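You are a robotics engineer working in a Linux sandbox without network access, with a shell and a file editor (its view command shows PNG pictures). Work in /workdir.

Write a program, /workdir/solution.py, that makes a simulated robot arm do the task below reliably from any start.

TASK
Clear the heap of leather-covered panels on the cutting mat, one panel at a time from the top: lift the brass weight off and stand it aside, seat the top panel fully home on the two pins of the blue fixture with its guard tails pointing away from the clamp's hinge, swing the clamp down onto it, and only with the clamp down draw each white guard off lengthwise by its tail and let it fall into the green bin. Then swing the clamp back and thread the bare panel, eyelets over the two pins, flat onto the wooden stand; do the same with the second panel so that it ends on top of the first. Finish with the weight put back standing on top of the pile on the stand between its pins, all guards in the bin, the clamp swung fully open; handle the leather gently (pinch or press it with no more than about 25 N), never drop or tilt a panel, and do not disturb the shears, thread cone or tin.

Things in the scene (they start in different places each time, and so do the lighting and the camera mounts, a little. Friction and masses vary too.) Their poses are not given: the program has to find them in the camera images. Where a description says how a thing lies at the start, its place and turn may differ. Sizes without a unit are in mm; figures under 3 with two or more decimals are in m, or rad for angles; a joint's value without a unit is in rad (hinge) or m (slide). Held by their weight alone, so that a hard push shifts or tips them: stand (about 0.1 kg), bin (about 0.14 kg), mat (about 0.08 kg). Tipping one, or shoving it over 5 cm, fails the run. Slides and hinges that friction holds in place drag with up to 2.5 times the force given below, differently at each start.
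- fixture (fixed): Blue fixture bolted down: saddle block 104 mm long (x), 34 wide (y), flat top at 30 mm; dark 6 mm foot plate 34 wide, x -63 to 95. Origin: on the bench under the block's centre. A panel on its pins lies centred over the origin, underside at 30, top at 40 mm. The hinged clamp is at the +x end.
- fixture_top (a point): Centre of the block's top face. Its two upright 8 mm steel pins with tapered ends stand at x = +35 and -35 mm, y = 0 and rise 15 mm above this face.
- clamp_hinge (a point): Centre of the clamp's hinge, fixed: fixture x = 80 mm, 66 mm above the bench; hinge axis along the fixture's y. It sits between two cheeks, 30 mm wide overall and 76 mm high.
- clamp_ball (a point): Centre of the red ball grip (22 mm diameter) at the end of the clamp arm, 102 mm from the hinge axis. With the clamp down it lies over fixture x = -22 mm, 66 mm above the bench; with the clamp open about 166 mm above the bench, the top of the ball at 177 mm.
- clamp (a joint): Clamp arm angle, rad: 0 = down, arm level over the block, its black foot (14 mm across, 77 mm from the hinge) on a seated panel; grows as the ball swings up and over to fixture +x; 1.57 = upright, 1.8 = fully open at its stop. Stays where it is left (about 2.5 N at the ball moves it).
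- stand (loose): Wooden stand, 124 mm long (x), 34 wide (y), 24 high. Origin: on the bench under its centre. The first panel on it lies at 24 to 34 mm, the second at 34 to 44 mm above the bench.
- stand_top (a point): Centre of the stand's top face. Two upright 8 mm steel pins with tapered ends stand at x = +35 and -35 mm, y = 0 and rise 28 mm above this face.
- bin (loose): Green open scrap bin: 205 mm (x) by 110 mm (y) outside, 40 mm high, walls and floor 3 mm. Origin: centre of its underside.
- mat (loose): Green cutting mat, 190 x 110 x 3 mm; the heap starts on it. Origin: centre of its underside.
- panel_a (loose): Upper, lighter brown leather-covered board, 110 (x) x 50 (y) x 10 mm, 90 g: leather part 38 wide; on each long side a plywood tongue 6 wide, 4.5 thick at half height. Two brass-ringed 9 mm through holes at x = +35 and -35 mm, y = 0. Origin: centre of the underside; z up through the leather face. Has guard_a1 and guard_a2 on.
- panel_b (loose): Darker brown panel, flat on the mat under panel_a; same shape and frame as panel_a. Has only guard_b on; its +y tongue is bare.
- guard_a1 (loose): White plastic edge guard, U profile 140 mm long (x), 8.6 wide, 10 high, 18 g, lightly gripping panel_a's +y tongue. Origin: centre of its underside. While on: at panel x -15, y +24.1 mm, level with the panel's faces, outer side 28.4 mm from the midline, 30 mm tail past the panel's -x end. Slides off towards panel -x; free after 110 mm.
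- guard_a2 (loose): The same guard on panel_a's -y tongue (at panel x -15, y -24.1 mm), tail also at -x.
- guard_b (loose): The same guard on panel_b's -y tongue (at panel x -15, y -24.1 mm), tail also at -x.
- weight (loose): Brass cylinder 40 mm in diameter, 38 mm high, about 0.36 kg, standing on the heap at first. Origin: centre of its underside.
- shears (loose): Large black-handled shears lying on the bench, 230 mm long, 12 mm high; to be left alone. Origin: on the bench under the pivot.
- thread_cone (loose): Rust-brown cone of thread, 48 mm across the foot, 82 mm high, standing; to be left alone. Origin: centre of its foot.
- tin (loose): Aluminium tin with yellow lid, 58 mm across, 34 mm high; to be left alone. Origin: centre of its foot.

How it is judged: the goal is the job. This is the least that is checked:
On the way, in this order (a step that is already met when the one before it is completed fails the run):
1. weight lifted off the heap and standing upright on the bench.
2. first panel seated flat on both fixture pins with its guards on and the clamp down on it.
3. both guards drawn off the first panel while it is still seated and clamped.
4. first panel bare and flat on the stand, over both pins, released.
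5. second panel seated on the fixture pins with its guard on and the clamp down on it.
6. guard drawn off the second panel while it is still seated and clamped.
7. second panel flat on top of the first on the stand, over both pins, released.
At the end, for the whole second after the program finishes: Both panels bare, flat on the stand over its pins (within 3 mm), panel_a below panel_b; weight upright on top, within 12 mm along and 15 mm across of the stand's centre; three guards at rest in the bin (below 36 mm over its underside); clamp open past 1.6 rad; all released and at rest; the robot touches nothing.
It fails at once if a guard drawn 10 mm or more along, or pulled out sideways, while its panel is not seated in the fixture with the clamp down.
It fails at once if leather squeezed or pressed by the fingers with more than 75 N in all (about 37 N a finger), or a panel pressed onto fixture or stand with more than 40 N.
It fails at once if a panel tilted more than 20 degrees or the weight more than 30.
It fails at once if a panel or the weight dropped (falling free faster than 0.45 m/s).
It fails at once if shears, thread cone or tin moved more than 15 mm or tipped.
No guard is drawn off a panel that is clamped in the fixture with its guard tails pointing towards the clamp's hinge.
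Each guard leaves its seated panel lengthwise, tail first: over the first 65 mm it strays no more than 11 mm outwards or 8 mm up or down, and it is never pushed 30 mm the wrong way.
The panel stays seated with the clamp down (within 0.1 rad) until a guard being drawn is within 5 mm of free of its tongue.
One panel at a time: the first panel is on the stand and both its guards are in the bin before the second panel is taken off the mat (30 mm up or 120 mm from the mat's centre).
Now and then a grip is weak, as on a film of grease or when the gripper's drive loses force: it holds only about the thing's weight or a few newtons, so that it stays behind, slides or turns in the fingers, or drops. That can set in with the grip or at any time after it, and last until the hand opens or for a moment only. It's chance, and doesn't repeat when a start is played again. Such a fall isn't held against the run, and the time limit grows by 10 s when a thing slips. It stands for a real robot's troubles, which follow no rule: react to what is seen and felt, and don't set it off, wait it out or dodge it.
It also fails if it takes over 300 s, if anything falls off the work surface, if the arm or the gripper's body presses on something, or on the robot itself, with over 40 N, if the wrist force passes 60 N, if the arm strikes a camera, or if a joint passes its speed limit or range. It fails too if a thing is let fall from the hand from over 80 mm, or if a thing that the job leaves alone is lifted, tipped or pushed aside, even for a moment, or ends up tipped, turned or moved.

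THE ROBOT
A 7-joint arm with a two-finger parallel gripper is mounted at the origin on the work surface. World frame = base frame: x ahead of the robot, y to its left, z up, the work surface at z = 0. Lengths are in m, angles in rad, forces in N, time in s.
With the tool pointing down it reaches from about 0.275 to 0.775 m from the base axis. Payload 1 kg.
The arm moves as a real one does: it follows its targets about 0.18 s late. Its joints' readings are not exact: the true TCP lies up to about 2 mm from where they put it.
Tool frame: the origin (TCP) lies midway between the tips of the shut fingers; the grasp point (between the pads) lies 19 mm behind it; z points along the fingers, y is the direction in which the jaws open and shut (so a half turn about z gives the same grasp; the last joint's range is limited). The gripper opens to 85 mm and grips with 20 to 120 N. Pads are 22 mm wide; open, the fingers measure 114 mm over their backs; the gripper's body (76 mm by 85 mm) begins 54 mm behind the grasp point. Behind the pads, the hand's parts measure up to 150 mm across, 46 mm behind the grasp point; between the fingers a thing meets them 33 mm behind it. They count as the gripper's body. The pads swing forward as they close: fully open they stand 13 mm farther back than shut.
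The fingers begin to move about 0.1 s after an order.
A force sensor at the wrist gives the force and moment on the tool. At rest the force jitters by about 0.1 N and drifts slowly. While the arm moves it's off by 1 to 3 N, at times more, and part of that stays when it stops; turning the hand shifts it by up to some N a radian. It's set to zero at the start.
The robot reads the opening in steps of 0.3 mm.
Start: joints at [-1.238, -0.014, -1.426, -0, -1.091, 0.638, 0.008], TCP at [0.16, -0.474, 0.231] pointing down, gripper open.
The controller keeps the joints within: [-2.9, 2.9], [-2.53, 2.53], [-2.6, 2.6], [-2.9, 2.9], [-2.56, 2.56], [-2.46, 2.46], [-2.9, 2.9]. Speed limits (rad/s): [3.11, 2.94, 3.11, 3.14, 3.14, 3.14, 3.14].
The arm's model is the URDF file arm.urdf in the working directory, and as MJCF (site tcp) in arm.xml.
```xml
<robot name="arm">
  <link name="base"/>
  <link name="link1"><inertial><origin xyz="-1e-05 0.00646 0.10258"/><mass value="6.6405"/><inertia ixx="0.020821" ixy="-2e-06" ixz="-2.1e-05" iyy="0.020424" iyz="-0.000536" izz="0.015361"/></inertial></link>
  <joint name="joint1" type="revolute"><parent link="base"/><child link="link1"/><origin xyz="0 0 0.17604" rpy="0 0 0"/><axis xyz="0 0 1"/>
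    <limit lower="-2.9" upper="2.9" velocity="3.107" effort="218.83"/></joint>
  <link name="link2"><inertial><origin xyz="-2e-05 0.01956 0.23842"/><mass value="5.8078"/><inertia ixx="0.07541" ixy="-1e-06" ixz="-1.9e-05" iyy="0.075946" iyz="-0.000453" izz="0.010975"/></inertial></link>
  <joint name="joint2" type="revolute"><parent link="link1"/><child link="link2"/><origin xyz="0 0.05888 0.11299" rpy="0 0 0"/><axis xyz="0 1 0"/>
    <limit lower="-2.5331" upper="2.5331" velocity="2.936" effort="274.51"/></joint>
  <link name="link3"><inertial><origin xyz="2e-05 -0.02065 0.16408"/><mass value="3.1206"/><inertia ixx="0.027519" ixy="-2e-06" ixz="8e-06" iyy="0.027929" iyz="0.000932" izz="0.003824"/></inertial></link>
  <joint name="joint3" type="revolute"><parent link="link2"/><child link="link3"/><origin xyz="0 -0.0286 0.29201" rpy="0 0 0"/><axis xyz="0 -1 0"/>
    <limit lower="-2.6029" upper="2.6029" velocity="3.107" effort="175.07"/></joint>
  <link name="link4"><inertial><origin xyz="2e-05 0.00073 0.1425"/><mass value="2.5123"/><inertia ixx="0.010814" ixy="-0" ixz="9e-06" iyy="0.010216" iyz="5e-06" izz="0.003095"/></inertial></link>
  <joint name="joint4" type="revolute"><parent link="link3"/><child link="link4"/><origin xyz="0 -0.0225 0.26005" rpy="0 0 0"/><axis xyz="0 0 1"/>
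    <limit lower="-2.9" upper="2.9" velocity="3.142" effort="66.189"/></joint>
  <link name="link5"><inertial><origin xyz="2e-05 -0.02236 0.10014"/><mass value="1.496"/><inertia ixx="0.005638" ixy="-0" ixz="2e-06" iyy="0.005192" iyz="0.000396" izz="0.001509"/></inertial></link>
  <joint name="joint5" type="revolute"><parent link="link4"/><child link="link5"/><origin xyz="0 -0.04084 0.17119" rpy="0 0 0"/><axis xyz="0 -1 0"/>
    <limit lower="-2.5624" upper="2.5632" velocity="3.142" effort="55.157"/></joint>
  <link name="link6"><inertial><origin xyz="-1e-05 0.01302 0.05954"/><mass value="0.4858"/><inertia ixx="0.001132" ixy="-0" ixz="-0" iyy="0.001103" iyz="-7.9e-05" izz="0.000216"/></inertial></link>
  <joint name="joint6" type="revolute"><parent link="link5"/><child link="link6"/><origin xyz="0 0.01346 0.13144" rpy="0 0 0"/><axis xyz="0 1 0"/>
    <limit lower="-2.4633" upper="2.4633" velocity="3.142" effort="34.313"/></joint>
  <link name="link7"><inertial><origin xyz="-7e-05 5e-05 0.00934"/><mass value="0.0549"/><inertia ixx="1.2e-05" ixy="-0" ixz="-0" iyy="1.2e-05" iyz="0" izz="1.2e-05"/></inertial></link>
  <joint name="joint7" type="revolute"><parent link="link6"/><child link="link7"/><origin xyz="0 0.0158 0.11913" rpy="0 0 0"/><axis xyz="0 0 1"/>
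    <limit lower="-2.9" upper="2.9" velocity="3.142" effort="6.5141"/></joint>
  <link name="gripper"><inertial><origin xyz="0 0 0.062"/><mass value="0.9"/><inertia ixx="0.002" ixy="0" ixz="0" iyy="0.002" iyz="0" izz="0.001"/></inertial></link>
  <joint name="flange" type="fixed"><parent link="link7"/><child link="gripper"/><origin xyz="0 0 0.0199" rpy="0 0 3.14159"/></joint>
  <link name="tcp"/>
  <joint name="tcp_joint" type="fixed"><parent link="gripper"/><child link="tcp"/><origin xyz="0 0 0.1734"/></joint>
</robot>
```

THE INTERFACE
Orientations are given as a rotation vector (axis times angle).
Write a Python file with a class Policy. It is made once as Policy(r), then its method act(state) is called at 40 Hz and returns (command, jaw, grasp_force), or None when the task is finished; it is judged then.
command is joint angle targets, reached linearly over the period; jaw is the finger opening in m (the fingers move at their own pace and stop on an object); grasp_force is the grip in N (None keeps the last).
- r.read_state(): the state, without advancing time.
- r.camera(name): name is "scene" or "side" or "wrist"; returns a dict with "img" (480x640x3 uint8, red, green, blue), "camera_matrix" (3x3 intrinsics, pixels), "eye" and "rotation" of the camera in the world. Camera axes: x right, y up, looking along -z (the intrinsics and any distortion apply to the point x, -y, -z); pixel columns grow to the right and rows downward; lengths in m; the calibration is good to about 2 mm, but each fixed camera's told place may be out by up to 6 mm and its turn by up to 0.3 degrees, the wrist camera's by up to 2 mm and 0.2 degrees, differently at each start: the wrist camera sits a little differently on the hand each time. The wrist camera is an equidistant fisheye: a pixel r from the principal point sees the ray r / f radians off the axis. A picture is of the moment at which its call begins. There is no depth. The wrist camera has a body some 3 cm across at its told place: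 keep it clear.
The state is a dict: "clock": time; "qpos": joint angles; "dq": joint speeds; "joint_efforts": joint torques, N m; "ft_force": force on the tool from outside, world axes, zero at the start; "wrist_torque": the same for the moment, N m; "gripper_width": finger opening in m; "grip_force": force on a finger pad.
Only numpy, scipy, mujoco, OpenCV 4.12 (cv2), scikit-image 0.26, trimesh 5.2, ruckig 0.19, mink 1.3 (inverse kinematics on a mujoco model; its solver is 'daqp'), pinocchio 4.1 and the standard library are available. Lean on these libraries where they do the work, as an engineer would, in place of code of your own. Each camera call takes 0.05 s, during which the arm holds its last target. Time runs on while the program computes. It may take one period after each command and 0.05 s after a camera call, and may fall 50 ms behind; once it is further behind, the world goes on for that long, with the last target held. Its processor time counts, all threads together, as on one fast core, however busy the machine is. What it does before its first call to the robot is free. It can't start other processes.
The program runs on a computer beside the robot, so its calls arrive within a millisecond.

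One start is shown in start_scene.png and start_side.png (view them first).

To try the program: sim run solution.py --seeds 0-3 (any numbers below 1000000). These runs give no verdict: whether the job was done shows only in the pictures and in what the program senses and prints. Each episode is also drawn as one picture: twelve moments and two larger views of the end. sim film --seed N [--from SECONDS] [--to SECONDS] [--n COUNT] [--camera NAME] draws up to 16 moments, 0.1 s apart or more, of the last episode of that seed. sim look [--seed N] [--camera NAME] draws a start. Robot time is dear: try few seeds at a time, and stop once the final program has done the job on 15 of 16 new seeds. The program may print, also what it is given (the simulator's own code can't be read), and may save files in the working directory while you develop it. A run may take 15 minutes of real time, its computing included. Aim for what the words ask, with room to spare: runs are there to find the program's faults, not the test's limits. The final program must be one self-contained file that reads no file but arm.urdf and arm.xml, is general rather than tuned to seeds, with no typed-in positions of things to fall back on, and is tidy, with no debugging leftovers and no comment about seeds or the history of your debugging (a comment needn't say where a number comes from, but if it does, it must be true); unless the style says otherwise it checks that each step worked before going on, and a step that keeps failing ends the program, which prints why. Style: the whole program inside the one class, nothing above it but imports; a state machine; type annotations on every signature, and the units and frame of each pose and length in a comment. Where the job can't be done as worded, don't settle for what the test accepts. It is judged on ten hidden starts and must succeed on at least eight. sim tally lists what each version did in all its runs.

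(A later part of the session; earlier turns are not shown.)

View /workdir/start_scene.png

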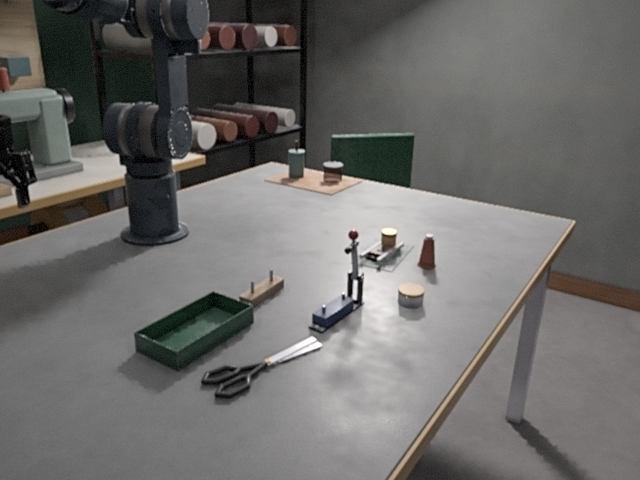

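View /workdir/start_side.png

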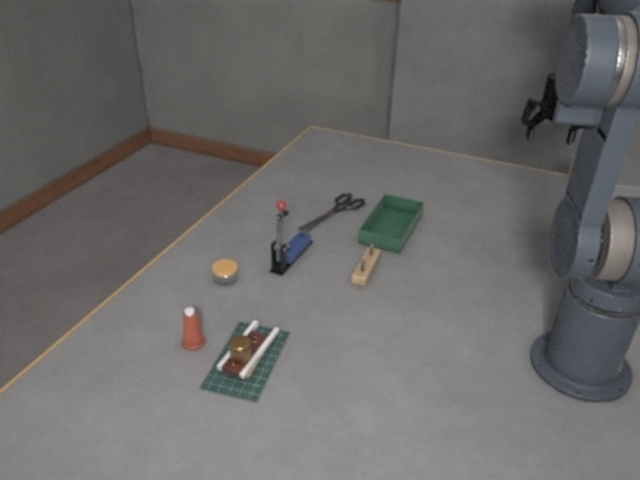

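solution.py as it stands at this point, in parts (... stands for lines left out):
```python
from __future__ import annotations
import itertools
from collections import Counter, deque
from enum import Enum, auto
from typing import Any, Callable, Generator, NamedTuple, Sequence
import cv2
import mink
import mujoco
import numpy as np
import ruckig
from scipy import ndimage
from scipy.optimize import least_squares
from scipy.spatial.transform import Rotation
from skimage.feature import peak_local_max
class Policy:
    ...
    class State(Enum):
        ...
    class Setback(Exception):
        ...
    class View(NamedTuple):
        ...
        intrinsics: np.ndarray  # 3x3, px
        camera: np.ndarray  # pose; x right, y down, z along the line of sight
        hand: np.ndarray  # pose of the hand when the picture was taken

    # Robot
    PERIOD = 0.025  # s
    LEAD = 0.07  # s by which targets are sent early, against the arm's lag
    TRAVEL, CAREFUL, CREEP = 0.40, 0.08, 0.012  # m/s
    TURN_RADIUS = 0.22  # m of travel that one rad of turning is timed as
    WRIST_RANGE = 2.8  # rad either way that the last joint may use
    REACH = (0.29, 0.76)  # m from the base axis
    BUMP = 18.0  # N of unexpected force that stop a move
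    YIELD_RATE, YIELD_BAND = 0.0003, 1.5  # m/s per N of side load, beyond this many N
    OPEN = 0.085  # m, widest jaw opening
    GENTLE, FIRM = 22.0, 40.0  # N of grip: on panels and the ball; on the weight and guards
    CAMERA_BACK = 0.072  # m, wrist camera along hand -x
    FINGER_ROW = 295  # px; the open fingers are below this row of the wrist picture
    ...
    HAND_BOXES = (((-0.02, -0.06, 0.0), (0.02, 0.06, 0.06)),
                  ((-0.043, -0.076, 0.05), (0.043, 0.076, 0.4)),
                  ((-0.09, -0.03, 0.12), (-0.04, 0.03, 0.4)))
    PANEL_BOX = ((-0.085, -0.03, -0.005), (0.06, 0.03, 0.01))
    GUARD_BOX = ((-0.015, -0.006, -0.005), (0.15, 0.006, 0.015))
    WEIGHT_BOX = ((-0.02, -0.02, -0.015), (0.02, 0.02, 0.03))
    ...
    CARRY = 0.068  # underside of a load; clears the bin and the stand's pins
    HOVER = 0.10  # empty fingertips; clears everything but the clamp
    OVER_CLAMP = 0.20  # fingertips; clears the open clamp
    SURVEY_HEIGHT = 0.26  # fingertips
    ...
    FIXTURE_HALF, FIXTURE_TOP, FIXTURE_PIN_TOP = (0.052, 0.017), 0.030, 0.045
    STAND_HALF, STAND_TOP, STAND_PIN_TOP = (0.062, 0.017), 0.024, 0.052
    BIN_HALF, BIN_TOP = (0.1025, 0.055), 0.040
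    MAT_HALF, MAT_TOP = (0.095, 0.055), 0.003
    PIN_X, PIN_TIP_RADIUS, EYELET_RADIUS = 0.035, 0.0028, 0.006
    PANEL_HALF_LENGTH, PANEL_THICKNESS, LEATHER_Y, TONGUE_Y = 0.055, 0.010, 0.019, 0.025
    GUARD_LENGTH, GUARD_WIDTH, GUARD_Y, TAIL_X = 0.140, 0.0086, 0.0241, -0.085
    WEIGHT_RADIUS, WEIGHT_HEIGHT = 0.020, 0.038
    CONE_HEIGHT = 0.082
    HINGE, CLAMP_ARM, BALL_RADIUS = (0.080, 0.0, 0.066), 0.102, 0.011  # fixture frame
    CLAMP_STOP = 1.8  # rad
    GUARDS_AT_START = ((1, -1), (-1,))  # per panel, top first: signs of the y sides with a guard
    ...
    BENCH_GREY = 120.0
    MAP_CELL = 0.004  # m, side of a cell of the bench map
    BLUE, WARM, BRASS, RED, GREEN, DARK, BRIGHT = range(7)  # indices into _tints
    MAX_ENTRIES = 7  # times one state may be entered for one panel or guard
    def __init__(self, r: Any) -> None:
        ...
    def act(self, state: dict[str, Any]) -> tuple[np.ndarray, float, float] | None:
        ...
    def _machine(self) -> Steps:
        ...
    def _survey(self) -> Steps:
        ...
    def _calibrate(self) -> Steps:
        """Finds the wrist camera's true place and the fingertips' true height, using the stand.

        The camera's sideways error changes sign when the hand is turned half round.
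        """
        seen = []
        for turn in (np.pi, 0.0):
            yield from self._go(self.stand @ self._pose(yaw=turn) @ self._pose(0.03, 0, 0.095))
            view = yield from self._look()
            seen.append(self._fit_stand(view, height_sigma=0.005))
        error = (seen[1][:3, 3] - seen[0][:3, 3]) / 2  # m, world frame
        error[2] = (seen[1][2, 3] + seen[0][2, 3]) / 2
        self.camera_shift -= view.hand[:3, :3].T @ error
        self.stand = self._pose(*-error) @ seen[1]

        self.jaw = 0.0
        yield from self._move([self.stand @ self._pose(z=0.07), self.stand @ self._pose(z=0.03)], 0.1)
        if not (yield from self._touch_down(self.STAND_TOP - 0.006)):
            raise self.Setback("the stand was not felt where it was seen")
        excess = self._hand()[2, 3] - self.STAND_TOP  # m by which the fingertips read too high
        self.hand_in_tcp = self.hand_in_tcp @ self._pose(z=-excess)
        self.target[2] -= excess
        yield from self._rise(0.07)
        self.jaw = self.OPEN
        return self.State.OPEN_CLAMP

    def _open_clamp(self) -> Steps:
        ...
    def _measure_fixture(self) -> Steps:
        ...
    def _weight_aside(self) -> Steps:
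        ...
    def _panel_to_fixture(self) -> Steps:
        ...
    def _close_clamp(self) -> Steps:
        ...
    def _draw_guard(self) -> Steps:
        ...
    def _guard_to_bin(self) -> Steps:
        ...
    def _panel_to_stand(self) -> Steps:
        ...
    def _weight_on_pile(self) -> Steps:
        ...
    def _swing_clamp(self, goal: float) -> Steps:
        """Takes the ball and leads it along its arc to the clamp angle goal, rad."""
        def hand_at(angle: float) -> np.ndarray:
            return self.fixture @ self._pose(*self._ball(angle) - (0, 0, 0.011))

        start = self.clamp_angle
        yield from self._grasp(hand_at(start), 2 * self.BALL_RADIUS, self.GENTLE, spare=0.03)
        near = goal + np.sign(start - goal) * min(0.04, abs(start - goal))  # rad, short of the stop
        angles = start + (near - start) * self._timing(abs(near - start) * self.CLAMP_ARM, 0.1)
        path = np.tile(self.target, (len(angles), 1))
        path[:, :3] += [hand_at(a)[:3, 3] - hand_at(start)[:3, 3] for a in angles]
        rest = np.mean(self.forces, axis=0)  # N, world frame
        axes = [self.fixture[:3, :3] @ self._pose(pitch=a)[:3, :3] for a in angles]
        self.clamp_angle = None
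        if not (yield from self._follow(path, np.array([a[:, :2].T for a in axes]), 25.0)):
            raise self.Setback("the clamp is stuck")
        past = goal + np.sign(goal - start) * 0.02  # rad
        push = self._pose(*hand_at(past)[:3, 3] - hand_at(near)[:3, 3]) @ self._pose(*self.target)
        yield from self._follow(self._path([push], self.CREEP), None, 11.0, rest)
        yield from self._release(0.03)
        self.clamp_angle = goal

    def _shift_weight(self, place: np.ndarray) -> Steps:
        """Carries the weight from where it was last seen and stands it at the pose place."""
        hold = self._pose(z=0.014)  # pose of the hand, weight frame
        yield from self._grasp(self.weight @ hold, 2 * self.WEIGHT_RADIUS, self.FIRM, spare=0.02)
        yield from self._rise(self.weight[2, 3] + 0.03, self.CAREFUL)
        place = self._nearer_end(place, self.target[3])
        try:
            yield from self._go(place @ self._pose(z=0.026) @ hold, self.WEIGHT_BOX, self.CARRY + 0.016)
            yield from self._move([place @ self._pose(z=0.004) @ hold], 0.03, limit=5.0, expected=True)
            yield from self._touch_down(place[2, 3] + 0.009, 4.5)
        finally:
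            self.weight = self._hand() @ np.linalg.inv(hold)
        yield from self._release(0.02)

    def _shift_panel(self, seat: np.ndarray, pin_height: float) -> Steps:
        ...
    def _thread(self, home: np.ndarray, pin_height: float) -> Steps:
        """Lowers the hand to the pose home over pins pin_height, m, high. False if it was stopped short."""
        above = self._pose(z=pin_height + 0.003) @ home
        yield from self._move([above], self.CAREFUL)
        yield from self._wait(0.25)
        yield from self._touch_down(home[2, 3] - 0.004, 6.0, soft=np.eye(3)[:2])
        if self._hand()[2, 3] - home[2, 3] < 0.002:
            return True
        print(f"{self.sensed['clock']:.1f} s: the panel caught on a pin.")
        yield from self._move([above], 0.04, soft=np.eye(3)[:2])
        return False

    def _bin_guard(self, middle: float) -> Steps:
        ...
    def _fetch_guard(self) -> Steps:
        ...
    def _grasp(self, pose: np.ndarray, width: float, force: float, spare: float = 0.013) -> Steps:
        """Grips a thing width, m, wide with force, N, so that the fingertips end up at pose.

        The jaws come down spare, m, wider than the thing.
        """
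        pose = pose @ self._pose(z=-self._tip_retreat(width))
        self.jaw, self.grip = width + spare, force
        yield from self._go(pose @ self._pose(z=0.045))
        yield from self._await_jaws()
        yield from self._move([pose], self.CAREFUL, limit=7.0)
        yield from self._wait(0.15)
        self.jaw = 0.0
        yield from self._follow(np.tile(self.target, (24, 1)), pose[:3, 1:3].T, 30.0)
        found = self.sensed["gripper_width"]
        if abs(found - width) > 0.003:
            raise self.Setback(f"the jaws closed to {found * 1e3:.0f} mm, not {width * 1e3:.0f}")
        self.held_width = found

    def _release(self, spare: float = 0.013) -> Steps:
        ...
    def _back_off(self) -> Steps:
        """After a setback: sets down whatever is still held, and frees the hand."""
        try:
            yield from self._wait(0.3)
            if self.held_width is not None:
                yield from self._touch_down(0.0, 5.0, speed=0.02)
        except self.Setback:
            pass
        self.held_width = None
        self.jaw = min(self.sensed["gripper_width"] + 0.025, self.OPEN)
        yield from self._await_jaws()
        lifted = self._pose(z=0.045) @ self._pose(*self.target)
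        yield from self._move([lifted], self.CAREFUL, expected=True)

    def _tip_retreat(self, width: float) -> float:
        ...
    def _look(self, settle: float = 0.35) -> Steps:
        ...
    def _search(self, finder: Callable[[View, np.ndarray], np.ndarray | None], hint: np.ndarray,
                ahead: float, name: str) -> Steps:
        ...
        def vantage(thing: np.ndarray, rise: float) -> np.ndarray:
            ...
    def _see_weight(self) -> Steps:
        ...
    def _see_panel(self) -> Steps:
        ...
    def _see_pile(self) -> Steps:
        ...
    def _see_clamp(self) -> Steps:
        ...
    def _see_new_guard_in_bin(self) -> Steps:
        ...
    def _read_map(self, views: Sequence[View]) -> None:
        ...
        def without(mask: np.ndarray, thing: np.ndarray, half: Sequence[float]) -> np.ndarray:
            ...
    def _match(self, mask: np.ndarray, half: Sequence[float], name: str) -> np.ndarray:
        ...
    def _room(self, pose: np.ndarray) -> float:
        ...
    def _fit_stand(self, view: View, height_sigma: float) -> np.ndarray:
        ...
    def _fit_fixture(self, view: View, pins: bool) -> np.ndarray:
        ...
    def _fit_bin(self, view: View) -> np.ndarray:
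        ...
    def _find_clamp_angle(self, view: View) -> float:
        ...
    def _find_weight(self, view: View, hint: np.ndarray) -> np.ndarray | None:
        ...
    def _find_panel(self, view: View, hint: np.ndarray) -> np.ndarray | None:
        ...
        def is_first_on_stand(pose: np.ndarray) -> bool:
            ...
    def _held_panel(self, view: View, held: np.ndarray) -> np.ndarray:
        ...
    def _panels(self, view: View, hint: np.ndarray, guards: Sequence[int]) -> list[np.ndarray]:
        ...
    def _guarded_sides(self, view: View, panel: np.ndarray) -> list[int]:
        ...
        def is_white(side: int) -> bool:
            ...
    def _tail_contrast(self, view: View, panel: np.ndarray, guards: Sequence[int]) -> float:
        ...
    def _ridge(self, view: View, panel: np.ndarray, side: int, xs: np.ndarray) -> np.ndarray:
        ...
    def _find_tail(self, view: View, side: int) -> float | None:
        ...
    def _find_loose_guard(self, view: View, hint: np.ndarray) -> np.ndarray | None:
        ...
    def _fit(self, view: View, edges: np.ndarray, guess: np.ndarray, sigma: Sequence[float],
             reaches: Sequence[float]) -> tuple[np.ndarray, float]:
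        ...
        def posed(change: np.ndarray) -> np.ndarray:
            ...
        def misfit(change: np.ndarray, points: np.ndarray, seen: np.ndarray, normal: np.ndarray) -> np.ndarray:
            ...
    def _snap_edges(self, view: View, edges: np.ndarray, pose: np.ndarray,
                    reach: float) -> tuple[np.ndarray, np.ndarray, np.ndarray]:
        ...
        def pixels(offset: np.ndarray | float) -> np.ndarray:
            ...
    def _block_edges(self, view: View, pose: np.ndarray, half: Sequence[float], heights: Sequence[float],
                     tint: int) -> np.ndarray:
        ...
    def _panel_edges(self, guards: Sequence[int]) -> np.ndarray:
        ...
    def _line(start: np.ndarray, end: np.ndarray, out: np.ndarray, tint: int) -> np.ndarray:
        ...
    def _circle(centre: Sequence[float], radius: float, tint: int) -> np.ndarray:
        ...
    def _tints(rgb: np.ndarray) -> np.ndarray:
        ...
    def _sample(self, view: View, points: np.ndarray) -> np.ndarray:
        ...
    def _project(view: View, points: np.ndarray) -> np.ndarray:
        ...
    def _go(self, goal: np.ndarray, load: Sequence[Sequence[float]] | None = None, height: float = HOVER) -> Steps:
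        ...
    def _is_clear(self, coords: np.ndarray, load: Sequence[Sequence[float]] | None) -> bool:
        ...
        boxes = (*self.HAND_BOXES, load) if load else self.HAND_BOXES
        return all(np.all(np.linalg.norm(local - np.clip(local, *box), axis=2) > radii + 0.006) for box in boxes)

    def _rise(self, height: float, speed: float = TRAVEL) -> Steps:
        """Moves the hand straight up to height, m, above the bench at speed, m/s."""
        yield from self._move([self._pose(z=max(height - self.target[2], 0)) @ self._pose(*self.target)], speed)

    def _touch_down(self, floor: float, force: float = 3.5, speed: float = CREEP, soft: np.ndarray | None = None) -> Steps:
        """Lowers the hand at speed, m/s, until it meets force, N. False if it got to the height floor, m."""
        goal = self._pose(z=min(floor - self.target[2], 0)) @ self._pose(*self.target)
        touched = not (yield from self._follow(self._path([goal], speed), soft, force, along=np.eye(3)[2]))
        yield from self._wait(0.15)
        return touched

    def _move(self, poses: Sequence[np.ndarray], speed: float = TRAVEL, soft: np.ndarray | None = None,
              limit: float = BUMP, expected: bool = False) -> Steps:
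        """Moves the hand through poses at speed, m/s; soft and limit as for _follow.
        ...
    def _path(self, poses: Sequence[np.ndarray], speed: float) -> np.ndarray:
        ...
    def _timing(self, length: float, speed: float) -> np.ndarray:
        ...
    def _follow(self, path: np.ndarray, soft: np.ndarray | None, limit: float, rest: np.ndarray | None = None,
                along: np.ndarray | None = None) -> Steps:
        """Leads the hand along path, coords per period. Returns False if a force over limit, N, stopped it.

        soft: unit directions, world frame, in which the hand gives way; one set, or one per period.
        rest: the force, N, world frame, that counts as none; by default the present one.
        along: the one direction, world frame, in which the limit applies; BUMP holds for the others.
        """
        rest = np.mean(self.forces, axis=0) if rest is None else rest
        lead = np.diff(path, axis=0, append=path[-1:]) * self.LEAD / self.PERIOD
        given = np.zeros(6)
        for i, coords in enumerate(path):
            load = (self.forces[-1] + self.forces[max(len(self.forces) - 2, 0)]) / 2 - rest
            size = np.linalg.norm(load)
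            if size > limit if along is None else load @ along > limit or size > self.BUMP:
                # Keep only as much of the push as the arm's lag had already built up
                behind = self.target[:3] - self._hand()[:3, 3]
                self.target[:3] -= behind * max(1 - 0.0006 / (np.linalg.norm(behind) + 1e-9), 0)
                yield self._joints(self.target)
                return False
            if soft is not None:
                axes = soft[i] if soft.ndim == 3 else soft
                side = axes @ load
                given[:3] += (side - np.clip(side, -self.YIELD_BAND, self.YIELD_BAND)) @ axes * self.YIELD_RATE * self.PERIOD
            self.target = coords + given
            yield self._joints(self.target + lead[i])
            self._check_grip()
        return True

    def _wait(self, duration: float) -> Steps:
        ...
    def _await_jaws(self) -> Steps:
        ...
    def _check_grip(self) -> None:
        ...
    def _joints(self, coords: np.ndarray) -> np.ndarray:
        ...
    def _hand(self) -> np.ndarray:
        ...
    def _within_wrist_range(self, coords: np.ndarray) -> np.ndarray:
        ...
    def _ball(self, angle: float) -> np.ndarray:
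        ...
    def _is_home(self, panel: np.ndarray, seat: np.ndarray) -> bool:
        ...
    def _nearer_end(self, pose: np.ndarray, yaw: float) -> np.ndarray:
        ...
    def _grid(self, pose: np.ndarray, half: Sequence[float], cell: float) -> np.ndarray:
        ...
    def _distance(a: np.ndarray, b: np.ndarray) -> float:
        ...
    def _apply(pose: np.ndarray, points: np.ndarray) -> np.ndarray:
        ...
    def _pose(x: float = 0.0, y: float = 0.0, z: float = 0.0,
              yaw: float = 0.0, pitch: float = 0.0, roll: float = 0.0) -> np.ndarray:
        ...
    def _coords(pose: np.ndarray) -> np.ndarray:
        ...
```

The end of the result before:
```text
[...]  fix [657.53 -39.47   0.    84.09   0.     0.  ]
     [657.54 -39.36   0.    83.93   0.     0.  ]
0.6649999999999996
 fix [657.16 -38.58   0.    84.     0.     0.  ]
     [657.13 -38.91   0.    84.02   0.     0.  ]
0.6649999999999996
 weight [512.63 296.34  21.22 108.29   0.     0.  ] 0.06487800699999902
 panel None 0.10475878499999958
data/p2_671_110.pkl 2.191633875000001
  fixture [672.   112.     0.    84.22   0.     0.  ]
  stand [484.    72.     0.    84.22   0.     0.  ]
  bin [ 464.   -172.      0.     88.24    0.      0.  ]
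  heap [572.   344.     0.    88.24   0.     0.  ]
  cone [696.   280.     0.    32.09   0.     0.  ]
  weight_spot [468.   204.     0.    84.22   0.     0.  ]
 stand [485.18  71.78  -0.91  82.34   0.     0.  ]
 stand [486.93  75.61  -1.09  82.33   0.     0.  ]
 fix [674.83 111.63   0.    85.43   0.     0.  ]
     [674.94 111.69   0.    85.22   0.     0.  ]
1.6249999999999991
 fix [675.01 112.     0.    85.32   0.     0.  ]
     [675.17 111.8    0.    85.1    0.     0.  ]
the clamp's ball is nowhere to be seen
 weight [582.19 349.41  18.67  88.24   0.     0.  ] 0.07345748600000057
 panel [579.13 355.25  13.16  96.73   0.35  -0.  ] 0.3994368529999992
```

```bash
cd /workdir; cat > dev/wrap.py <<'E'


import pickle, os, time
_Base = Policy
def _mm(T):
    c=_Base._coords(T); return np.array2string(np.r_[c[:3]*1e3,np.degrees(c[3:])],precision=1,suppress_small=True,max_line_width=200)
class Policy(_Base):
    def __init__(s,r):
        super().__init__(r); s.dir=f'data/r{time.time()*1e3%1e9:.0f}_{os.getpid()}'; os.makedirs(s.dir,exist_ok=True); s.n=0; s.tf=open(s.dir+'/trace.pkl','wb',buffering=0); s.lf=open(s.dir+'/log.txt','w',buffering=1); s.stn=''
        print(s.dir)
        for n in '_survey _calibrate _open_clamp _measure_fixture _weight_aside _panel_to_fixture _close_clamp _draw_guard _guard_to_bin _panel_to_stand _weight_on_pile _back_off'.split():
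            setattr(s,n,s.st(n,getattr(s,n)))
        for n in '_find_weight _find_panel _held_panel _fit_stand _fit_fixture _fit_bin _find_clamp_angle _find_tail _find_loose_guard'.split():
            setattr(s,n,s.fn(n,getattr(s,n)))
    def say(s,*a): print(f"{s.sensed['clock']:6.1f}",*a,file=s.lf)
    def st(s,n,f):
        def g():
            s.stn=n; s.say('==',n); r=yield from f()
            if n=='_calibrate': s.say('shift',(s.camera_shift*1e3).round(2),'tip',round(s.hand_in_tcp[2,3]*1e3,2))
            if n=='_survey': s.say(*[k+_mm(getattr(s,k)) for k in 'fixture stand bin heap cone weight_spot'.split()])
            if n=='_guard_to_bin': s.say('white',round(s.white_in_bin/.14/.0086,2))
            return r
        return g
    def fn(s,n,f):
        def g(*a,**k):
            r=f(*a,**k); s.say(f'  v{s.n-1}',n,_mm(r) if isinstance(r,np.ndarray) else r); return r
        return g
    def _look(s,settle=.35):
        v=yield from super()._look(settle)
        k=255/max(255,v.image.max())
        keep={a:getattr(s,a) for a in 'fixture stand bin heap cone weight panel guard pile clamp_angle panels_done guards_on guards_binned held_width'.split()}
        pickle.dump((cv2.convertScaleAbs(v.image,alpha=k),k,v.intrinsics,v.camera,v.hand,keep,s.stn),open(f'{s.dir}/v{s.n}.pkl','wb')); s.n+=1
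        return v
    def _thread(s,home,h):
        r=yield from super()._thread(home,h); s.say('  thread',r,_mm(np.linalg.inv(home)@s._hand()),s.forces[-1].round(1)); return r
    def _grasp(s,*a,**k):
        yield from super()._grasp(*a,**k); s.say('  grasp',round(s.held_width*1e3,1),round(s.sensed['grip_force'],1),s.forces[-1].round(1))
    def act(s,st):
        r=super().act(st)
        pickle.dump(np.r_[st['clock'],s.target,s._hand()[:3,3],st['ft_force'],st['gripper_width'],st['grip_force'],s.jaw,st['wrist_torque'],st['qpos'][6],s.held_width or 0],s.tf)
        return r
E
cat > dev/go.sh <<'E'
#!/bin/bash
cd /workdir; cat solution.py dev/wrap.py $2 > dev/logged.py; sim run dev/logged.py --seeds $1
E
chmod +x dev/go.sh; time dev/go.sh 7; cat $(ls -dt data/r* | head -1)/log.txt
```

```text
seed 7: ran (74.04 s, 0.94 s of it while the program computed)
  peaks (forces smoothed over 0.04 s; joint_speed as a share of its limit): {'wrist_N': 19.4, 'joint_speed': 0.75}
  printed:
    data/r220741961_7731
    14.4 s, CALIBRATE: the hand met something.
    23.9 s, CALIBRATE: the hand met something.
    33.4 s, CALIBRATE: the hand met something.
    42.9 s, CALIBRATE: the hand met something.
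    52.4 s, CALIBRATE: the hand met something.
    61.9 s, CALIBRATE: the hand met something.
    71.4 s, CALIBRATE: the hand met something.
    Giving up: CALIBRATE keeps failing: the hand met something.
seed 7 drawn, picture: /workdir/pics/film_6_7.png
1 run
   0.0 == _survey
   5.5 fixture[656.  -40.    0.   84.2   0.    0. ] stand[ 492.  -304.     0.    96.3    0.     0. ] bin[540.   40.    0.   88.2   0.    0. ] heap[508.  308.    0.  108.3   0.    0. ] cone[696.  208.    0.   44.1   0.    0. ] weight_spot[416.  104.    0.   84.2   0.    0. ]
   5.5 == _calibrate
   9.4   v4 _fit_stand [ 493.9 -304.5    0.1   96.2    0.     0. ]
  12.3   v5 _fit_stand [ 494.8 -304.6   -0.7   96.3    0.     0. ]
  14.4 == _back_off
  15.7 == _calibrate
  18.7   v6 _fit_stand [ 494.3 -304.5    0.5   96.2    0.     0. ]
  21.6   v7 _fit_stand [ 494.7 -304.6   -0.3   96.     0.     0. ]
  23.9 == _back_off
  25.2 == _calibrate
  28.2   v8 _fit_stand [ 494.5 -304.5    0.4   96.3    0.     0. ]
  31.1   v9 _fit_stand [ 494.5 -304.5   -0.4   96.     0.     0. ]
  33.4 == _back_off
  34.7 == _calibrate
  37.7   v10 _fit_stand [ 494.5 -304.6    0.3   96.4    0.     0. ]
  40.6   v11 _fit_stand [ 494.4 -304.5   -0.4   96.     0.     0. ]
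  42.9 == _back_off
  44.3 == _calibrate
  47.2   v12 _fit_stand [ 494.5 -304.5    0.3   96.2    0.     0. ]
  50.1   v13 _fit_stand [ 494.6 -304.6   -0.2   96.     0.     0. ]
  52.4 == _back_off
  53.8 == _calibrate
  56.7   v14 _fit_stand [ 494.6 -304.6    0.4   96.3    0.     0. ]
  59.6   v15 _fit_stand [ 494.3 -304.5   -0.5   96.1    0.     0. ]
  61.9 == _back_off
  63.2 == _calibrate
  66.2   v16 _fit_stand [ 494.6 -304.5    0.3   95.8    0.     0. ]
  69.1   v17 _fit_stand [ 494.6 -304.7   -0.2   95.9    0.     0. ]
  71.4 == _back_off

real	5m5.565s
user	0m0.082s
sys	0m0.011s
```

```bash
cd /workdir; D=$(ls -dt data/r* | head -1); ls -l --time-style=full-iso -tr $D | awk '{print $7,$9}'; ls -l --time-style=full-iso pics/film_6_7.png dev/logged.py; cat > dev/tr.py <<'E'
import pickle,sys,numpy as np
def load(d):
    f=open(d+'/trace.pkl','rb'); T=[]
    try:
        while 1: T.append(pickle.load(f))
    except Exception: return np.array(T)
if __name__=='__main__':
    T=load(sys.argv[1]); a,b=float(sys.argv[2]),float(sys.argv[3]); k=int(sys.argv[4]) if len(sys.argv)>4 else 2
    for r in T[(T[:,0]>=a)&(T[:,0]<=b)][::k]:
        print(f'{r[0]:7.2f} tgt {r[1]*1e3:6.1f} {r[2]*1e3:6.1f} {r[3]*1e3:6.1f} {np.degrees(r[4]):6.1f} {np.degrees(r[5]):4.1f} err',*[f'{x*1e3:5.1f}' for x in r[7:10]-r[1:4]],'F',*[f'{x:5.1f}' for x in r[10:13]],f'w {r[13]*1e3:4.1f} g {r[14]:4.1f} jaw {r[15]*1e3:4.1f} M',*[f'{x:5.2f}' for x in r[16:19]])
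E
python dev/tr.py $D 12.2 15 3
```

```text
 
07:32:29.002140999 v0.pkl
07:32:34.628794535 v1.pkl
07:32:40.243979643 v2.pkl
07:32:45.630239628 v3.pkl
07:33:02.703978634 v4.pkl
07:33:14.487978105 v5.pkl
07:33:39.080249465 v6.pkl
07:33:50.724839477 v7.pkl
07:34:17.265317439 v8.pkl
07:34:28.439740957 v9.pkl
07:34:54.800149423 v10.pkl
07:35:06.471410044 v11.pkl
07:35:33.238270038 v12.pkl
07:35:44.858458302 v13.pkl
07:36:10.709793823 v14.pkl
07:36:22.634268392 v15.pkl
07:36:49.255179360 v16.pkl
07:37:00.836606075 v17.pkl
07:37:09.763967539 log.txt
07:37:15.435967284 trace.pkl
-rw-r--r-- 1 agent agent   63396 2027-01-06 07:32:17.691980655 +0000 dev/logged.py
-rw-r--r-- 1 agent agent 1653344 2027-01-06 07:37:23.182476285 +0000 pics/film_6_7.png
  12.22 tgt  488.7 -274.2   95.0   96.3 -0.0 err   0.2  -0.4  -0.0 F   0.4  -0.3   0.1 w 84.9 g  0.0 jaw 85.0 M -0.01 -0.01 -0.00
  12.34 tgt  488.7 -274.2   95.0   96.3 -0.0 err   0.4  -0.3   0.4 F   0.1  -0.0  -0.1 w 84.9 g  0.0 jaw  0.0 M -0.01  0.00 -0.00
  12.42 tgt  488.9 -275.3   94.0   96.3 -0.0 err   0.1   0.9   1.1 F   0.2  -0.1  -0.0 w 84.9 g  0.0 jaw  0.0 M -0.00  0.00  0.00
  12.49 tgt  489.7 -279.5   90.5   96.3 -0.0 err  -0.7   5.1   4.6 F   0.1  -0.0  -0.0 w 76.0 g  0.0 jaw  0.0 M  0.00 -0.00 -0.00
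  12.57 tgt  490.8 -285.2   85.8   96.3 -0.0 err  -1.9  10.2   8.4 F  -0.1   0.5   0.5 w 65.8 g  0.0 jaw  0.0 M  0.05  0.01 -0.00
  12.64 tgt  491.8 -290.8   81.0   96.3 -0.0 err  -2.6  12.2   8.9 F   0.1   0.8  -0.1 w 54.9 g  0.0 jaw  0.0 M  0.03  0.00  0.00
  12.72 tgt  492.9 -296.5   76.3   96.3 -0.0 err  -2.8  12.0   8.3 F  -0.2   0.3  -0.0 w 43.4 g  0.0 jaw  0.0 M  0.01  0.01  0.00
  12.79 tgt  493.8 -301.8   71.3   96.3 -0.0 err  -2.5  10.6   7.9 F  -0.3  -0.1  -0.1 w 31.6 g  0.0 jaw  0.0 M -0.01  0.00  0.00
  12.87 tgt  494.3 -304.3   65.0   96.3 -0.0 err  -1.7   6.9   9.1 F  -0.5   0.4   0.0 w 19.7 g  0.0 jaw  0.0 M -0.02  0.00  0.00
  12.94 tgt  494.4 -304.5   57.6   96.3 -0.0 err  -0.5   2.5  11.0 F  -0.4  -0.4   0.3 w  7.9 g  0.0 jaw  0.0 M -0.03 -0.01 -0.00
  13.02 tgt  494.4 -304.5   50.1   96.3 -0.0 err   0.6   0.2  12.8 F   0.3  -0.1  -0.1 w  0.3 g  0.0 jaw  0.0 M -0.01  0.02  0.00
  13.09 tgt  494.4 -304.5   42.6   96.3 -0.0 err   2.6  -1.3  15.0 F   0.0  -0.3   0.9 w  0.0 g  0.0 jaw  0.0 M -0.01 -0.02 -0.00
  13.17 tgt  494.4 -304.5   35.3   96.3 -0.0 err   2.7  -1.4  15.2 F  -0.1  -0.0   0.5 w  0.0 g  0.0 jaw  0.0 M -0.01 -0.01  0.00
  13.24 tgt  494.4 -304.5   30.5   96.3 -0.0 err   1.6  -0.7  11.5 F  -0.0   0.1  -0.1 w  0.0 g  0.0 jaw  0.0 M -0.00  0.00 -0.00
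  13.32 tgt  494.4 -304.5   29.6   96.3 -0.0 err   0.2   0.1   5.0 F   0.4  -0.7  -1.1 w  0.0 g  0.0 jaw  0.0 M  0.00  0.00 -0.00
  13.39 tgt  494.4 -304.5   29.5   96.3 -0.0 err  -0.6   0.7   1.0 F  -0.4  -0.3  -0.7 w  0.0 g  0.0 jaw  0.0 M  0.00  0.01  0.00
  13.47 tgt  494.4 -304.5   28.8   96.3 -0.0 err  -0.3   0.5   0.9 F   0.1  -0.2  -0.2 w  0.0 g  0.0 jaw  0.0 M  0.00  0.00 -0.00
  13.54 tgt  494.4 -304.5   27.9   96.3 -0.0 err   0.4   0.1   1.8 F  -0.1  -0.4  -0.3 w  0.0 g  0.0 jaw  0.0 M -0.01  0.01 -0.00
  13.62 tgt  494.4 -304.5   27.0   96.3 -0.0 err   0.9  -0.2   2.6 F   0.1  -0.1   0.1 w  0.0 g  0.0 jaw  0.0 M -0.01 -0.00 -0.00
  13.69 tgt  494.4 -304.5   26.1   96.3 -0.0 err   0.9  -0.3   2.6 F   0.0  -0.2   0.1 w  0.0 g  0.0 jaw  0.0 M  0.01 -0.00 -0.00
  13.77 tgt  494.4 -304.5   25.2   96.3 -0.0 err   0.5  -0.2   2.2 F   0.0  -0.3   0.1 w  0.0 g  0.0 jaw  0.0 M -0.00  0.00  0.00
  13.84 tgt  494.4 -304.5   24.3   96.3 -0.0 err   0.1  -0.1   1.8 F  -0.2  -0.2  -0.2 w  0.0 g  0.0 jaw  0.0 M -0.00  0.01 -0.01
  13.92 tgt  494.4 -304.6   25.0   96.3 -0.0 err   0.0  -0.0   0.6 F  -2.4   2.5  18.3 w  0.0 g  9.0 jaw  0.0 M  0.50  0.48 -0.00
  13.99 tgt  494.4 -304.6   25.0   96.3 -0.0 err   0.0  -0.0   0.6 F  -2.4   2.4  19.1 w  0.0 g  9.6 jaw  0.0 M  0.48  0.49 -0.00
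  14.07 tgt  494.4 -304.6   23.4   96.3 -0.0 err   0.0  -0.0   0.6 F  -2.5   2.5  19.1 w  0.0 g  9.5 jaw  0.0 M  0.48  0.49 -0.01
  14.14 tgt  494.4 -304.6   24.1   96.3 -0.0 err   0.0  -0.0  -0.1 F  -2.5   2.5  19.1 w  0.0 g  9.5 jaw  0.0 M  0.48  0.48 -0.00
  14.22 tgt  494.4 -304.6   28.5   96.3 -0.0 err   0.0  -0.0  -4.5 F  -2.4   2.4  19.3 w  0.0 g  9.5 jaw  0.0 M  0.48  0.49 -0.00
  14.29 tgt  494.4 -304.6   38.5   96.3 -0.0 err   0.0  -0.0 -14.4 F  -0.8   1.0  14.2 w  0.0 g  7.2 jaw  0.0 M  0.23  0.18 -0.01
  14.37 tgt  493.8 -304.2   25.2   96.3 -0.0 err  -1.1   0.7   0.4 F   0.4   0.1  -1.9 w  0.0 g  0.0 jaw  0.0 M -0.01 -0.01 -0.00
  14.44 tgt  493.8 -304.2   25.2   96.3 -0.0 err  -1.7   1.0   5.4 F   1.0  -0.8   1.0 w  0.0 g  0.0 jaw  0.0 M -0.05 -0.08  0.00
  14.52 tgt  493.8 -304.2   25.2   96.3 -0.0 err  -1.1   0.7   5.7 F  -0.2  -0.1   0.4 w  0.0 g  0.0 jaw  0.0 M -0.00 -0.00 -0.00
  14.59 tgt  493.8 -304.2   25.2   96.3 -0.0 err   0.9  -0.6   5.8 F   0.3   0.1  -0.2 w  0.0 g  0.0 jaw  0.0 M -0.00 -0.00 -0.00
  14.67 tgt  493.8 -304.2   25.2   96.3 -0.0 err   1.9  -1.1   5.2 F  -0.0  -0.0  -0.1 w  0.0 g  0.0 jaw 25.0 M -0.00 -0.01 -0.00
  14.74 tgt  493.8 -304.2   25.2   96.3 -0.0 err   1.4  -0.9   3.6 F  -0.3  -0.1  -0.2 w  0.0 g  0.0 jaw 25.0 M  0.00  0.01 -0.01
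  14.82 tgt  493.8 -304.2   25.2   96.3 -0.0 err   0.7  -0.5   2.1 F   0.1  -0.0   0.0 w  5.9 g  0.0 jaw 25.0 M  0.01  0.01  0.00
  14.89 tgt  493.8 -304.2   25.2   96.3 -0.0 err   0.4  -0.2   1.2 F   0.1  -0.1   0.1 w 17.1 g  0.0 jaw 25.0 M -0.00  0.01 -0.01
  14.97 tgt  493.8 -304.2   25.3   96.3 -0.0 err   0.2  -0.1   0.7 F  -0.0  -0.3  -0.0 w 24.7 g  0.0 jaw 25.0 M -0.01 -0.00 -0.00
```

```bash
cd /workdir; cat > dev/idle.py <<'E'
import time, numpy as np
class Policy:
    def __init__(s,r): s.r=r; s.t=[]; s.q=None
    def act(s,st):
        if s.q is None: s.q=np.array(st['qpos'])
        s.t.append(time.time())
        if len(s.t)>60:
            t=time.time(); s.r.camera('wrist'); t1=time.time(); s.r.camera('wrist'); print(np.diff(s.t)[::6].round(3), t1-t,time.time()-t1); return None
        return s.q,.085,20
E
time sim run dev/idle.py --seeds 7; uptime
```

```text
seed 7: ran (2.9 s)
  peaks (forces smoothed over 0.04 s; joint_speed as a share of its limit): {'wrist_N': 0.03, 'joint_speed': 0.0}
  printed:
    [0.136 0.105 0.082 0.082 0.084 0.081 0.1   0.116 0.102 0.093] 1.4802064895629883 0.7117490768432617
seed 7 drawn, picture: /workdir/pics/film_7_7.png
1 run
 07:38:13 up 21 min,  0 users,  load average: 0.87, 0.80, 0.61

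real	0m18.559s
user	0m0.049s
sys	0m0.030s
```

```bash
cd /workdir; python - <<'E'
s=open('solution.py').read()
def rep(a,b,n=1):
    global s
    assert s.count(a)>=1,a
    s=s.replace(a,b)
rep("TRAVEL, CAREFUL, CREEP = 0.40, 0.08, 0.012  # m/s","TRAVEL, CAREFUL, FEEL, CREEP = 0.45, 0.10, 0.014, 0.005  # m/s")
rep("""        yield from self._move([self.stand @ self._pose(z=0.07), self.stand @ self._pose(z=0.03)], 0.1)
""","""        yield from self._move([self.stand @ self._pose(z=0.07), self.stand @ self._pose(z=0.0285)], 0.15)
""")
rep("""            if size > limit if along is None else load @ along > limit or size > self.BUMP:
                # Keep only as much of the push as the arm's lag had already built up
                behind = self.target[:3] - self._hand()[:3, 3]
                self.target[:3] -= behind * max(1 - 0.0006 / (np.linalg.norm(behind) + 1e-9), 0)
""","""            too_much = size > limit if along is None else load @ along > limit or size > self.BUMP
            if too_much and np.linalg.norm(load + rest) > np.linalg.norm(rest) - 4.0:  # else a push has only let go
                self.target[:3] = self._hand()[:3, 3]
""")
rep("""        yield from self._wait(0.25)
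        yield from self._touch_down(home[2, 3] - 0.004, 6.0, soft=np.eye(3)[:2])
""","""        yield from self._wait(0.15)
        yield from self._touch_down(home[2, 3] - 0.004, 5.0, home[2, 3] + 0.002, soft=np.eye(3)[:2])
""")
rep('''    def _touch_down(self, floor: float, force: float = 3.5, speed: float = CREEP, soft: np.ndarray | None = None) -> Steps:
        """Lowers the hand at speed, m/s, until it meets force, N. False if it got to the height floor, m."""
        goal = self._pose(z=min(floor - self.target[2], 0)) @ self._pose(*self.target)
        touched = not (yield from self._follow(self._path([goal], speed), soft, force, along=np.eye(3)[2]))
''','''    def _touch_down(self, floor: float, force: float = 3.0, slow_below: float = np.inf,
                    soft: np.ndarray | None = None) -> Steps:
        """Lowers the hand until it meets force, N, creeping under the height slow_below, m.

        Returns False if it got to the height floor, m, instead.
        """
        knee = np.clip(slow_below, floor, self.target[2])  # m
        heights = np.r_[np.arange(self.target[2], knee, -self.FEEL * self.PERIOD),
                        np.arange(knee, floor, -self.CREEP * self.PERIOD)]
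        path = np.tile(self.target, (len(heights), 1))
        path[:, 2] = heights
        touched = not (yield from self._follow(path, soft, force, along=np.eye(3)[2]))
''')
rep("self._touch_down(0.0, 5.0, speed=0.02)","self._touch_down(0.0, 5.0, 0.0)")
rep("""            yield from self._move([place @ self._pose(z=0.004) @ hold], 0.03, limit=5.0, expected=True)
            yield from self._touch_down(place[2, 3] + 0.009, 4.5)
""","""            yield from self._touch_down(place[2, 3] + 0.009, 4.5, place[2, 3] + 0.0165)
""")
rep("place @ self._pose(z=0.026) @ hold","place @ self._pose(z=0.016) @ hold")
rep("self._path([push], self.CREEP)","self._path([push], 0.008)")
open('solution.py','w').write(s)
E
time dev/go.sh 7-8; for d in $(ls -dt data/r* | head -2); do echo $d; cat $d/log.txt; done
```

```text
seed 7: ran (178.15 s, 1.75 s of it while the program computed)
  peaks (forces smoothed over 0.04 s; joint_speed as a share of its limit): {'wrist_N': 27.41, 'joint_speed': 0.85}
  printed:
    data/r221118752_9928
    95.2 s, PANEL_TO_STAND: the panel is not seen in the hand.
    114.9 s, PANEL_TO_FIXTURE: the panel is not seen in the hand.
    122.9 s, PANEL_TO_FIXTURE: the panel is not seen in the hand.
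    160.6 s, PANEL_TO_STAND: the panel is not seen in the hand.
    Job done after 177 s.
seed 8: ran (137.09 s, 4.82 s of it while the program computed)
  peaks (forces smoothed over 0.04 s; joint_speed as a share of its limit): {'wrist_N': 19.45, 'joint_speed': 0.83}
  printed:
    data/r221118667_9927
    49.2 s, PANEL_TO_FIXTURE: the panel is not seen in the hand.
    57.7 s, PANEL_TO_FIXTURE: the panel is not seen in the hand.
    66.3 s, PANEL_TO_FIXTURE: the panel is not seen in the hand.
    108.7 s, PANEL_TO_FIXTURE: the panel is nowhere to be seen.
    123.2 s, PANEL_TO_FIXTURE: the panel is not seen in the hand.
    131.8 s, PANEL_TO_FIXTURE: the panel is not seen in the hand.
    Giving up: PANEL_TO_FIXTURE keeps failing: the panel is not seen in the hand.
seed 7 drawn, picture: /workdir/pics/film_9_7.png
seed 8 drawn, picture: /workdir/pics/film_9_8.png
2 run
data/r221118752_9928
   0.0 == _survey
   5.3 fixture[656.  -36.    0.   84.2   0.    0. ] stand[ 492.  -304.     0.    96.3    0.     0. ] bin[540.   40.    0.   88.2   0.    0. ] heap[508.  304.    0.  108.3   0.    0. ] cone[692.  208.    0.   44.1   0.    0. ] weight_spot[416.  100.    0.   84.2   0.    0. ]
   5.3 == _calibrate
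   9.0   v4 _fit_stand [ 493.9 -304.5    0.1   96.2    0.     0. ]
  11.8   v5 _fit_stand [ 494.8 -304.6   -0.9   96.2    0.     0. ]
  14.1 shift [0.11 0.42 0.37] tip 1.62
  14.1 == _open_clamp
  16.1   v6 _fit_fixture [657.1 -39.3   0.   83.8   0.    0. ]
  16.1   v6 _find_clamp_angle 0.6599999999999996
  17.0   v7 _find_clamp_angle 0.6649999999999996
  18.8   grasp 20.1 25.2 [-2.  -1.7  2.9]
  21.9 == _open_clamp
  22.3   v8 _find_clamp_angle 1.774999999999999
  22.3 == _measure_fixture
  24.2   v9 _fit_fixture [657.2 -39.1   0.   84.1   0.    0. ]
  24.2 == _weight_aside
  27.3   v10 _find_weight [512.6 295.9  21.5 108.3   0.    0. ]
  29.7   grasp 38.8 40.4 [-2.3 -1.6 16.4]
  35.1 == _weight_aside
  36.4   v11 _find_weight [415.5  99.9  -8.4  84.2   0.    0. ]
  36.4 == _panel_to_fixture
  37.7   v12 _find_panel [508.  314.8  15.7 107.9   0.8   0. ]
  39.8   grasp 55.3 22.9 [-1.4 -1.2 11.6]
  43.2   v13 _held_panel [ 6.2  0.4 -0.9 -0.  -2.8  0. ]
  46.1   thread True [-0.  -0.1 -1.6  0.   0.  -0. ] [-2.  -0.5  8.2]
  46.9 == _panel_to_fixture
  47.7   v14 _find_panel [657.3 -38.   28.2  84.2  -1.2  -0. ]
  47.7 == _close_clamp
  49.4   v15 _find_clamp_angle 1.774999999999999
  51.3   grasp 20.1 25.3 [-2.1 -1.3  3.8]
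  55.0 == _close_clamp
  55.3   v16 _find_clamp_angle 0.04499999999999994
  57.1   grasp 20.1 25.2 [-0.7 -0.1  1.6]
  58.6 == _close_clamp
  59.1   v17 _find_clamp_angle 0.014999999999999972
  59.1 == _draw_guard
  60.1   v18 _find_tail -0.08599999999999991
  62.5   grasp 7.6 41.5 [-0.  -1.3  1.8]
  64.1 == _guard_to_bin
  68.2   v19 _fit_bin [540.5  40.6   0.   87.5   0.    0. ]
  68.2 white 1.16
  68.2 == _draw_guard
  69.7   v20 _find_tail -0.08599999999999991
  72.1   grasp 7.6 41.0 [-0.1 -0.9  1.4]
  73.7 == _guard_to_bin
  78.3   v21 _fit_bin [539.1  40.4   0.   87.4   0.    0. ]
  78.3 white 2.29
  78.3 == _draw_guard
  79.8 == _open_clamp
  80.7   v23 _find_clamp_angle 0.014999999999999972
  82.5   grasp 20.1 25.2 [-0.7 -0.3  1.3]
  86.2 == _open_clamp
  86.7   v24 _find_clamp_angle 1.739999999999999
  86.7 == _panel_to_stand
  88.7   v25 _fit_stand [ 494.4 -304.5   -0.2   96.1    0.     0. ]
  90.4   v26 _find_panel [657.7 -39.4  31.5  83.9  -0.2  -0. ]
  92.5   grasp 49.0 23.3 [-1.7 -0.5  7.4]
  95.2 == _back_off
  99.7 == _panel_to_stand
 100.7   v28 _find_panel [ 494.5 -305.5   25.4   96.2   -0.2   -0. ]
 100.7 == _panel_to_fixture
 103.0   v29 _find_panel None
 104.2   v30 _find_panel [506.9 315.7  -0.5 105.2   3.    0. ]
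 105.4   v31 _find_panel None
 106.7   v32 _find_panel None
 108.1   v33 _find_panel [505.4 314.8   8.9 105.8  -2.7   0. ]
 109.4   v34 _find_panel [507.2 316.    3.3 104.8  -4.6  -0. ]
 111.5   grasp 52.3 23.4 [-0.8 -1.6  9.5]
 114.9 == _back_off
 118.5 == _panel_to_fixture
 119.4   v36 _find_panel [657.1 -37.1  26.4  84.3   0.6   0. ]
 121.5   grasp 52.3 23.6 [-0.8  1.3  7.9]
 122.9 == _back_off
 125.8 == _panel_to_fixture
 126.7   v38 _find_panel [657.1 -39.2  29.7  84.2  -2.4  -0. ]
 126.7 == _close_clamp
 128.3   v39 _find_clamp_angle 1.739999999999999
 130.1   grasp 20.1 25.2 [-2.1 -2.1  3.7]
 133.8 == _close_clamp
 134.1   v40 _find_clamp_angle 0.03999999999999995
 134.1 == _draw_guard
 135.2   v41 _find_tail -0.08499999999999991
 137.6   grasp 7.6 41.0 [ 0.  -1.   1.4]
 139.2 == _guard_to_bin
 143.8   v42 _fit_bin [539.9  40.5   0.   87.7   0.    0. ]
 143.8 white 3.49
 143.8 == _draw_guard
 145.3 == _open_clamp
 146.2   v44 _find_clamp_angle 0.03499999999999996
 148.0   grasp 20.1 25.2 [-0.6 -0.3  1.3]
 151.7 == _open_clamp
 152.1   v45 _find_clamp_angle 1.7499999999999991
 152.1 == _panel_to_stand
 155.8   v47 _find_panel [657.2 -39.2  31.3  84.2   0.    0. ]
 157.9   grasp 49.0 23.4 [-0.9  0.1  6.3]
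 160.6 == _back_off
 164.2 == _panel_to_stand
 165.2   v49 _find_panel [ 494.6 -304.7   34.7   96.    -1.2   -0. ]
 165.2 == _weight_on_pile
 167.2   v50 _find_weight [415.2  99.9  -6.1  84.2   0.    0. ]
 169.8   grasp 39.2 38.6 [-6.8 -1.6 26.2]
 175.7 == _weight_on_pile
 176.8   v51 _find_weight [ 495.1 -305.2   40.7   96.     0.     0. ]
data/r221118667_9927
   0.0 == _survey
   5.3 fixture[640.   56.    0.   96.3   0.    0. ] stand[504.    8.    0.   88.2   0.    0. ] bin[ 336.  -296.     0.    88.2    0.     0. ] heap[436.  276.    0.   84.2   0.    0. ] cone[724.  316.    0.   44.1   0.    0. ] weight_spot[424.   92.    0.   96.3   0.    0. ]
   5.3 == _calibrate
   8.7   v4 _fit_stand [502.5   7.6   0.1  88.    0.    0. ]
  11.4   v5 _fit_stand [503.6   7.6  -0.1  87.9   0.    0. ]
  13.8 shift [-0.01  0.53  0.  ] tip 1.43
  13.8 == _open_clamp
  15.7   v6 _fit_fixture [641.   56.5   0.   96.9   0.    0. ]
  15.7   v6 _find_clamp_angle 1.2049999999999994
  16.3   v7 _find_clamp_angle 1.2049999999999994
  18.2   grasp 20.1 25.2 [-2.2 -0.3  4.6]
  20.7 == _open_clamp
  21.1   v8 _find_clamp_angle 1.794999999999999
  21.1 == _measure_fixture
  23.0   v9 _fit_fixture [641.1  57.4   0.   96.8   0.    0. ]
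  23.0 == _weight_aside
  25.8   v10 _find_weight [433.9 280.8  22.6  84.2   0.    0. ]
  28.2   grasp 38.8 40.9 [-2.3 -1.  18. ]
  33.3 == _weight_aside
  34.7   v11 _find_weight [423.2  92.1 -10.1  96.3   0.    0. ]
  34.7 == _panel_to_fixture
  35.9   v12 _find_panel [435.7 272.6  15.5  91.8   0.2  -0. ]
  38.0   grasp 55.3 22.3 [-2.2 -0.4 13.7]
  41.2   v13 _held_panel [ 5.4  0.3 -1.2 -0.2 -2.5  0. ]
  44.0   thread True [ 0.3 -0.2 -1.7  0.   0.  -0. ] [-1.8 -1.6  8.7]
  44.8 == _panel_to_fixture
  45.6   v14 _find_panel [640.9  58.5  27.   97.1   0.4   0. ]
  47.8   grasp 55.3 24.2 [-1.7 -0.1 10.3]
  49.2 == _back_off
  53.1 == _panel_to_fixture
  54.0   v16 _find_panel [640.7  57.7  27.1  96.6  -4.5   0. ]
  56.3   grasp 55.3 24.5 [-1.4 -0.9  9.3]
  57.7 == _back_off
  61.7 == _panel_to_fixture
  62.6   v18 _find_panel [640.5  59.6  25.2  96.9   0.5   0. ]
  64.9   grasp 55.3 24.2 [-1.  -0.4  8.3]
  66.3 == _back_off
  69.3 == _panel_to_fixture
  70.2   v20 _find_panel [640.8  55.5  42.5 -83.7   3.1  -0. ]
  73.8   v21 _find_panel [641.5  53.8  42.6  96.3   3.1   0. ]
  77.4   v22 _find_panel [640.8  55.7  42.5 -83.5   2.4   0. ]
  78.8   v23 _find_panel [640.3  55.8  37.6  96.6   0.4   0. ]
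  80.0   v24 _find_panel [640.9  55.6  42.5 -83.6   2.3   0. ]
  83.6   v25 _find_panel [641.5  53.7  42.5  96.3   3.2   0. ]
  86.8   v26 _find_panel None
  88.3   v27 _find_panel [643.1  56.7  38.7  96.    1.3   0. ]
  89.8   v28 _find_panel [640.8  55.7  42.4 -83.6   2.4   0. ]
  93.4   v29 _find_panel [641.6  53.7  42.5  96.5   3.2  -0. ]
  96.0   v30 _find_panel [640.2  57.5  39.9  96.5  -2.3   0. ]
  97.4   v31 _find_panel [640.7  56.4  41.6 -83.5   0.4   0. ]
 101.0   v32 _find_panel [641.6  53.7  42.5  96.4   3.2   0. ]
 103.7   v33 _find_panel [636.4  56.2  37.   96.7   0.    0. ]
 105.2   v34 _find_panel [640.8  56.5  41.4 -83.4   0.5   0. ]
 108.7   v35 _find_panel [641.7  52.9  41.5  96.5   0.2  -0. ]
 108.7 == _back_off
 110.0 == _panel_to_fixture
 112.4   v36 _find_panel [640.6  56.5  40.9 -83.4   0.4  -0. ]
 116.0   v37 _find_panel [641.7  52.8  41.5  96.5   0.6   0. ]
 119.7   v38 _find_panel [640.8  55.7  42.4  96.4  -3.    0. ]
 121.8   grasp 55.3 26.3 [ 0.1 -0.7  2.6]
 123.2 == _back_off
 127.1 == _panel_to_fixture
 128.1   v40 _find_panel [640.8  57.9  26.6  96.7  -3.8   0. ]
 130.4   grasp 55.3 24.2 [-2.  -0.7 10.1]
 131.8 == _back_off

real	10m37.120s
user	0m0.058s
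sys	0m0.030s
```

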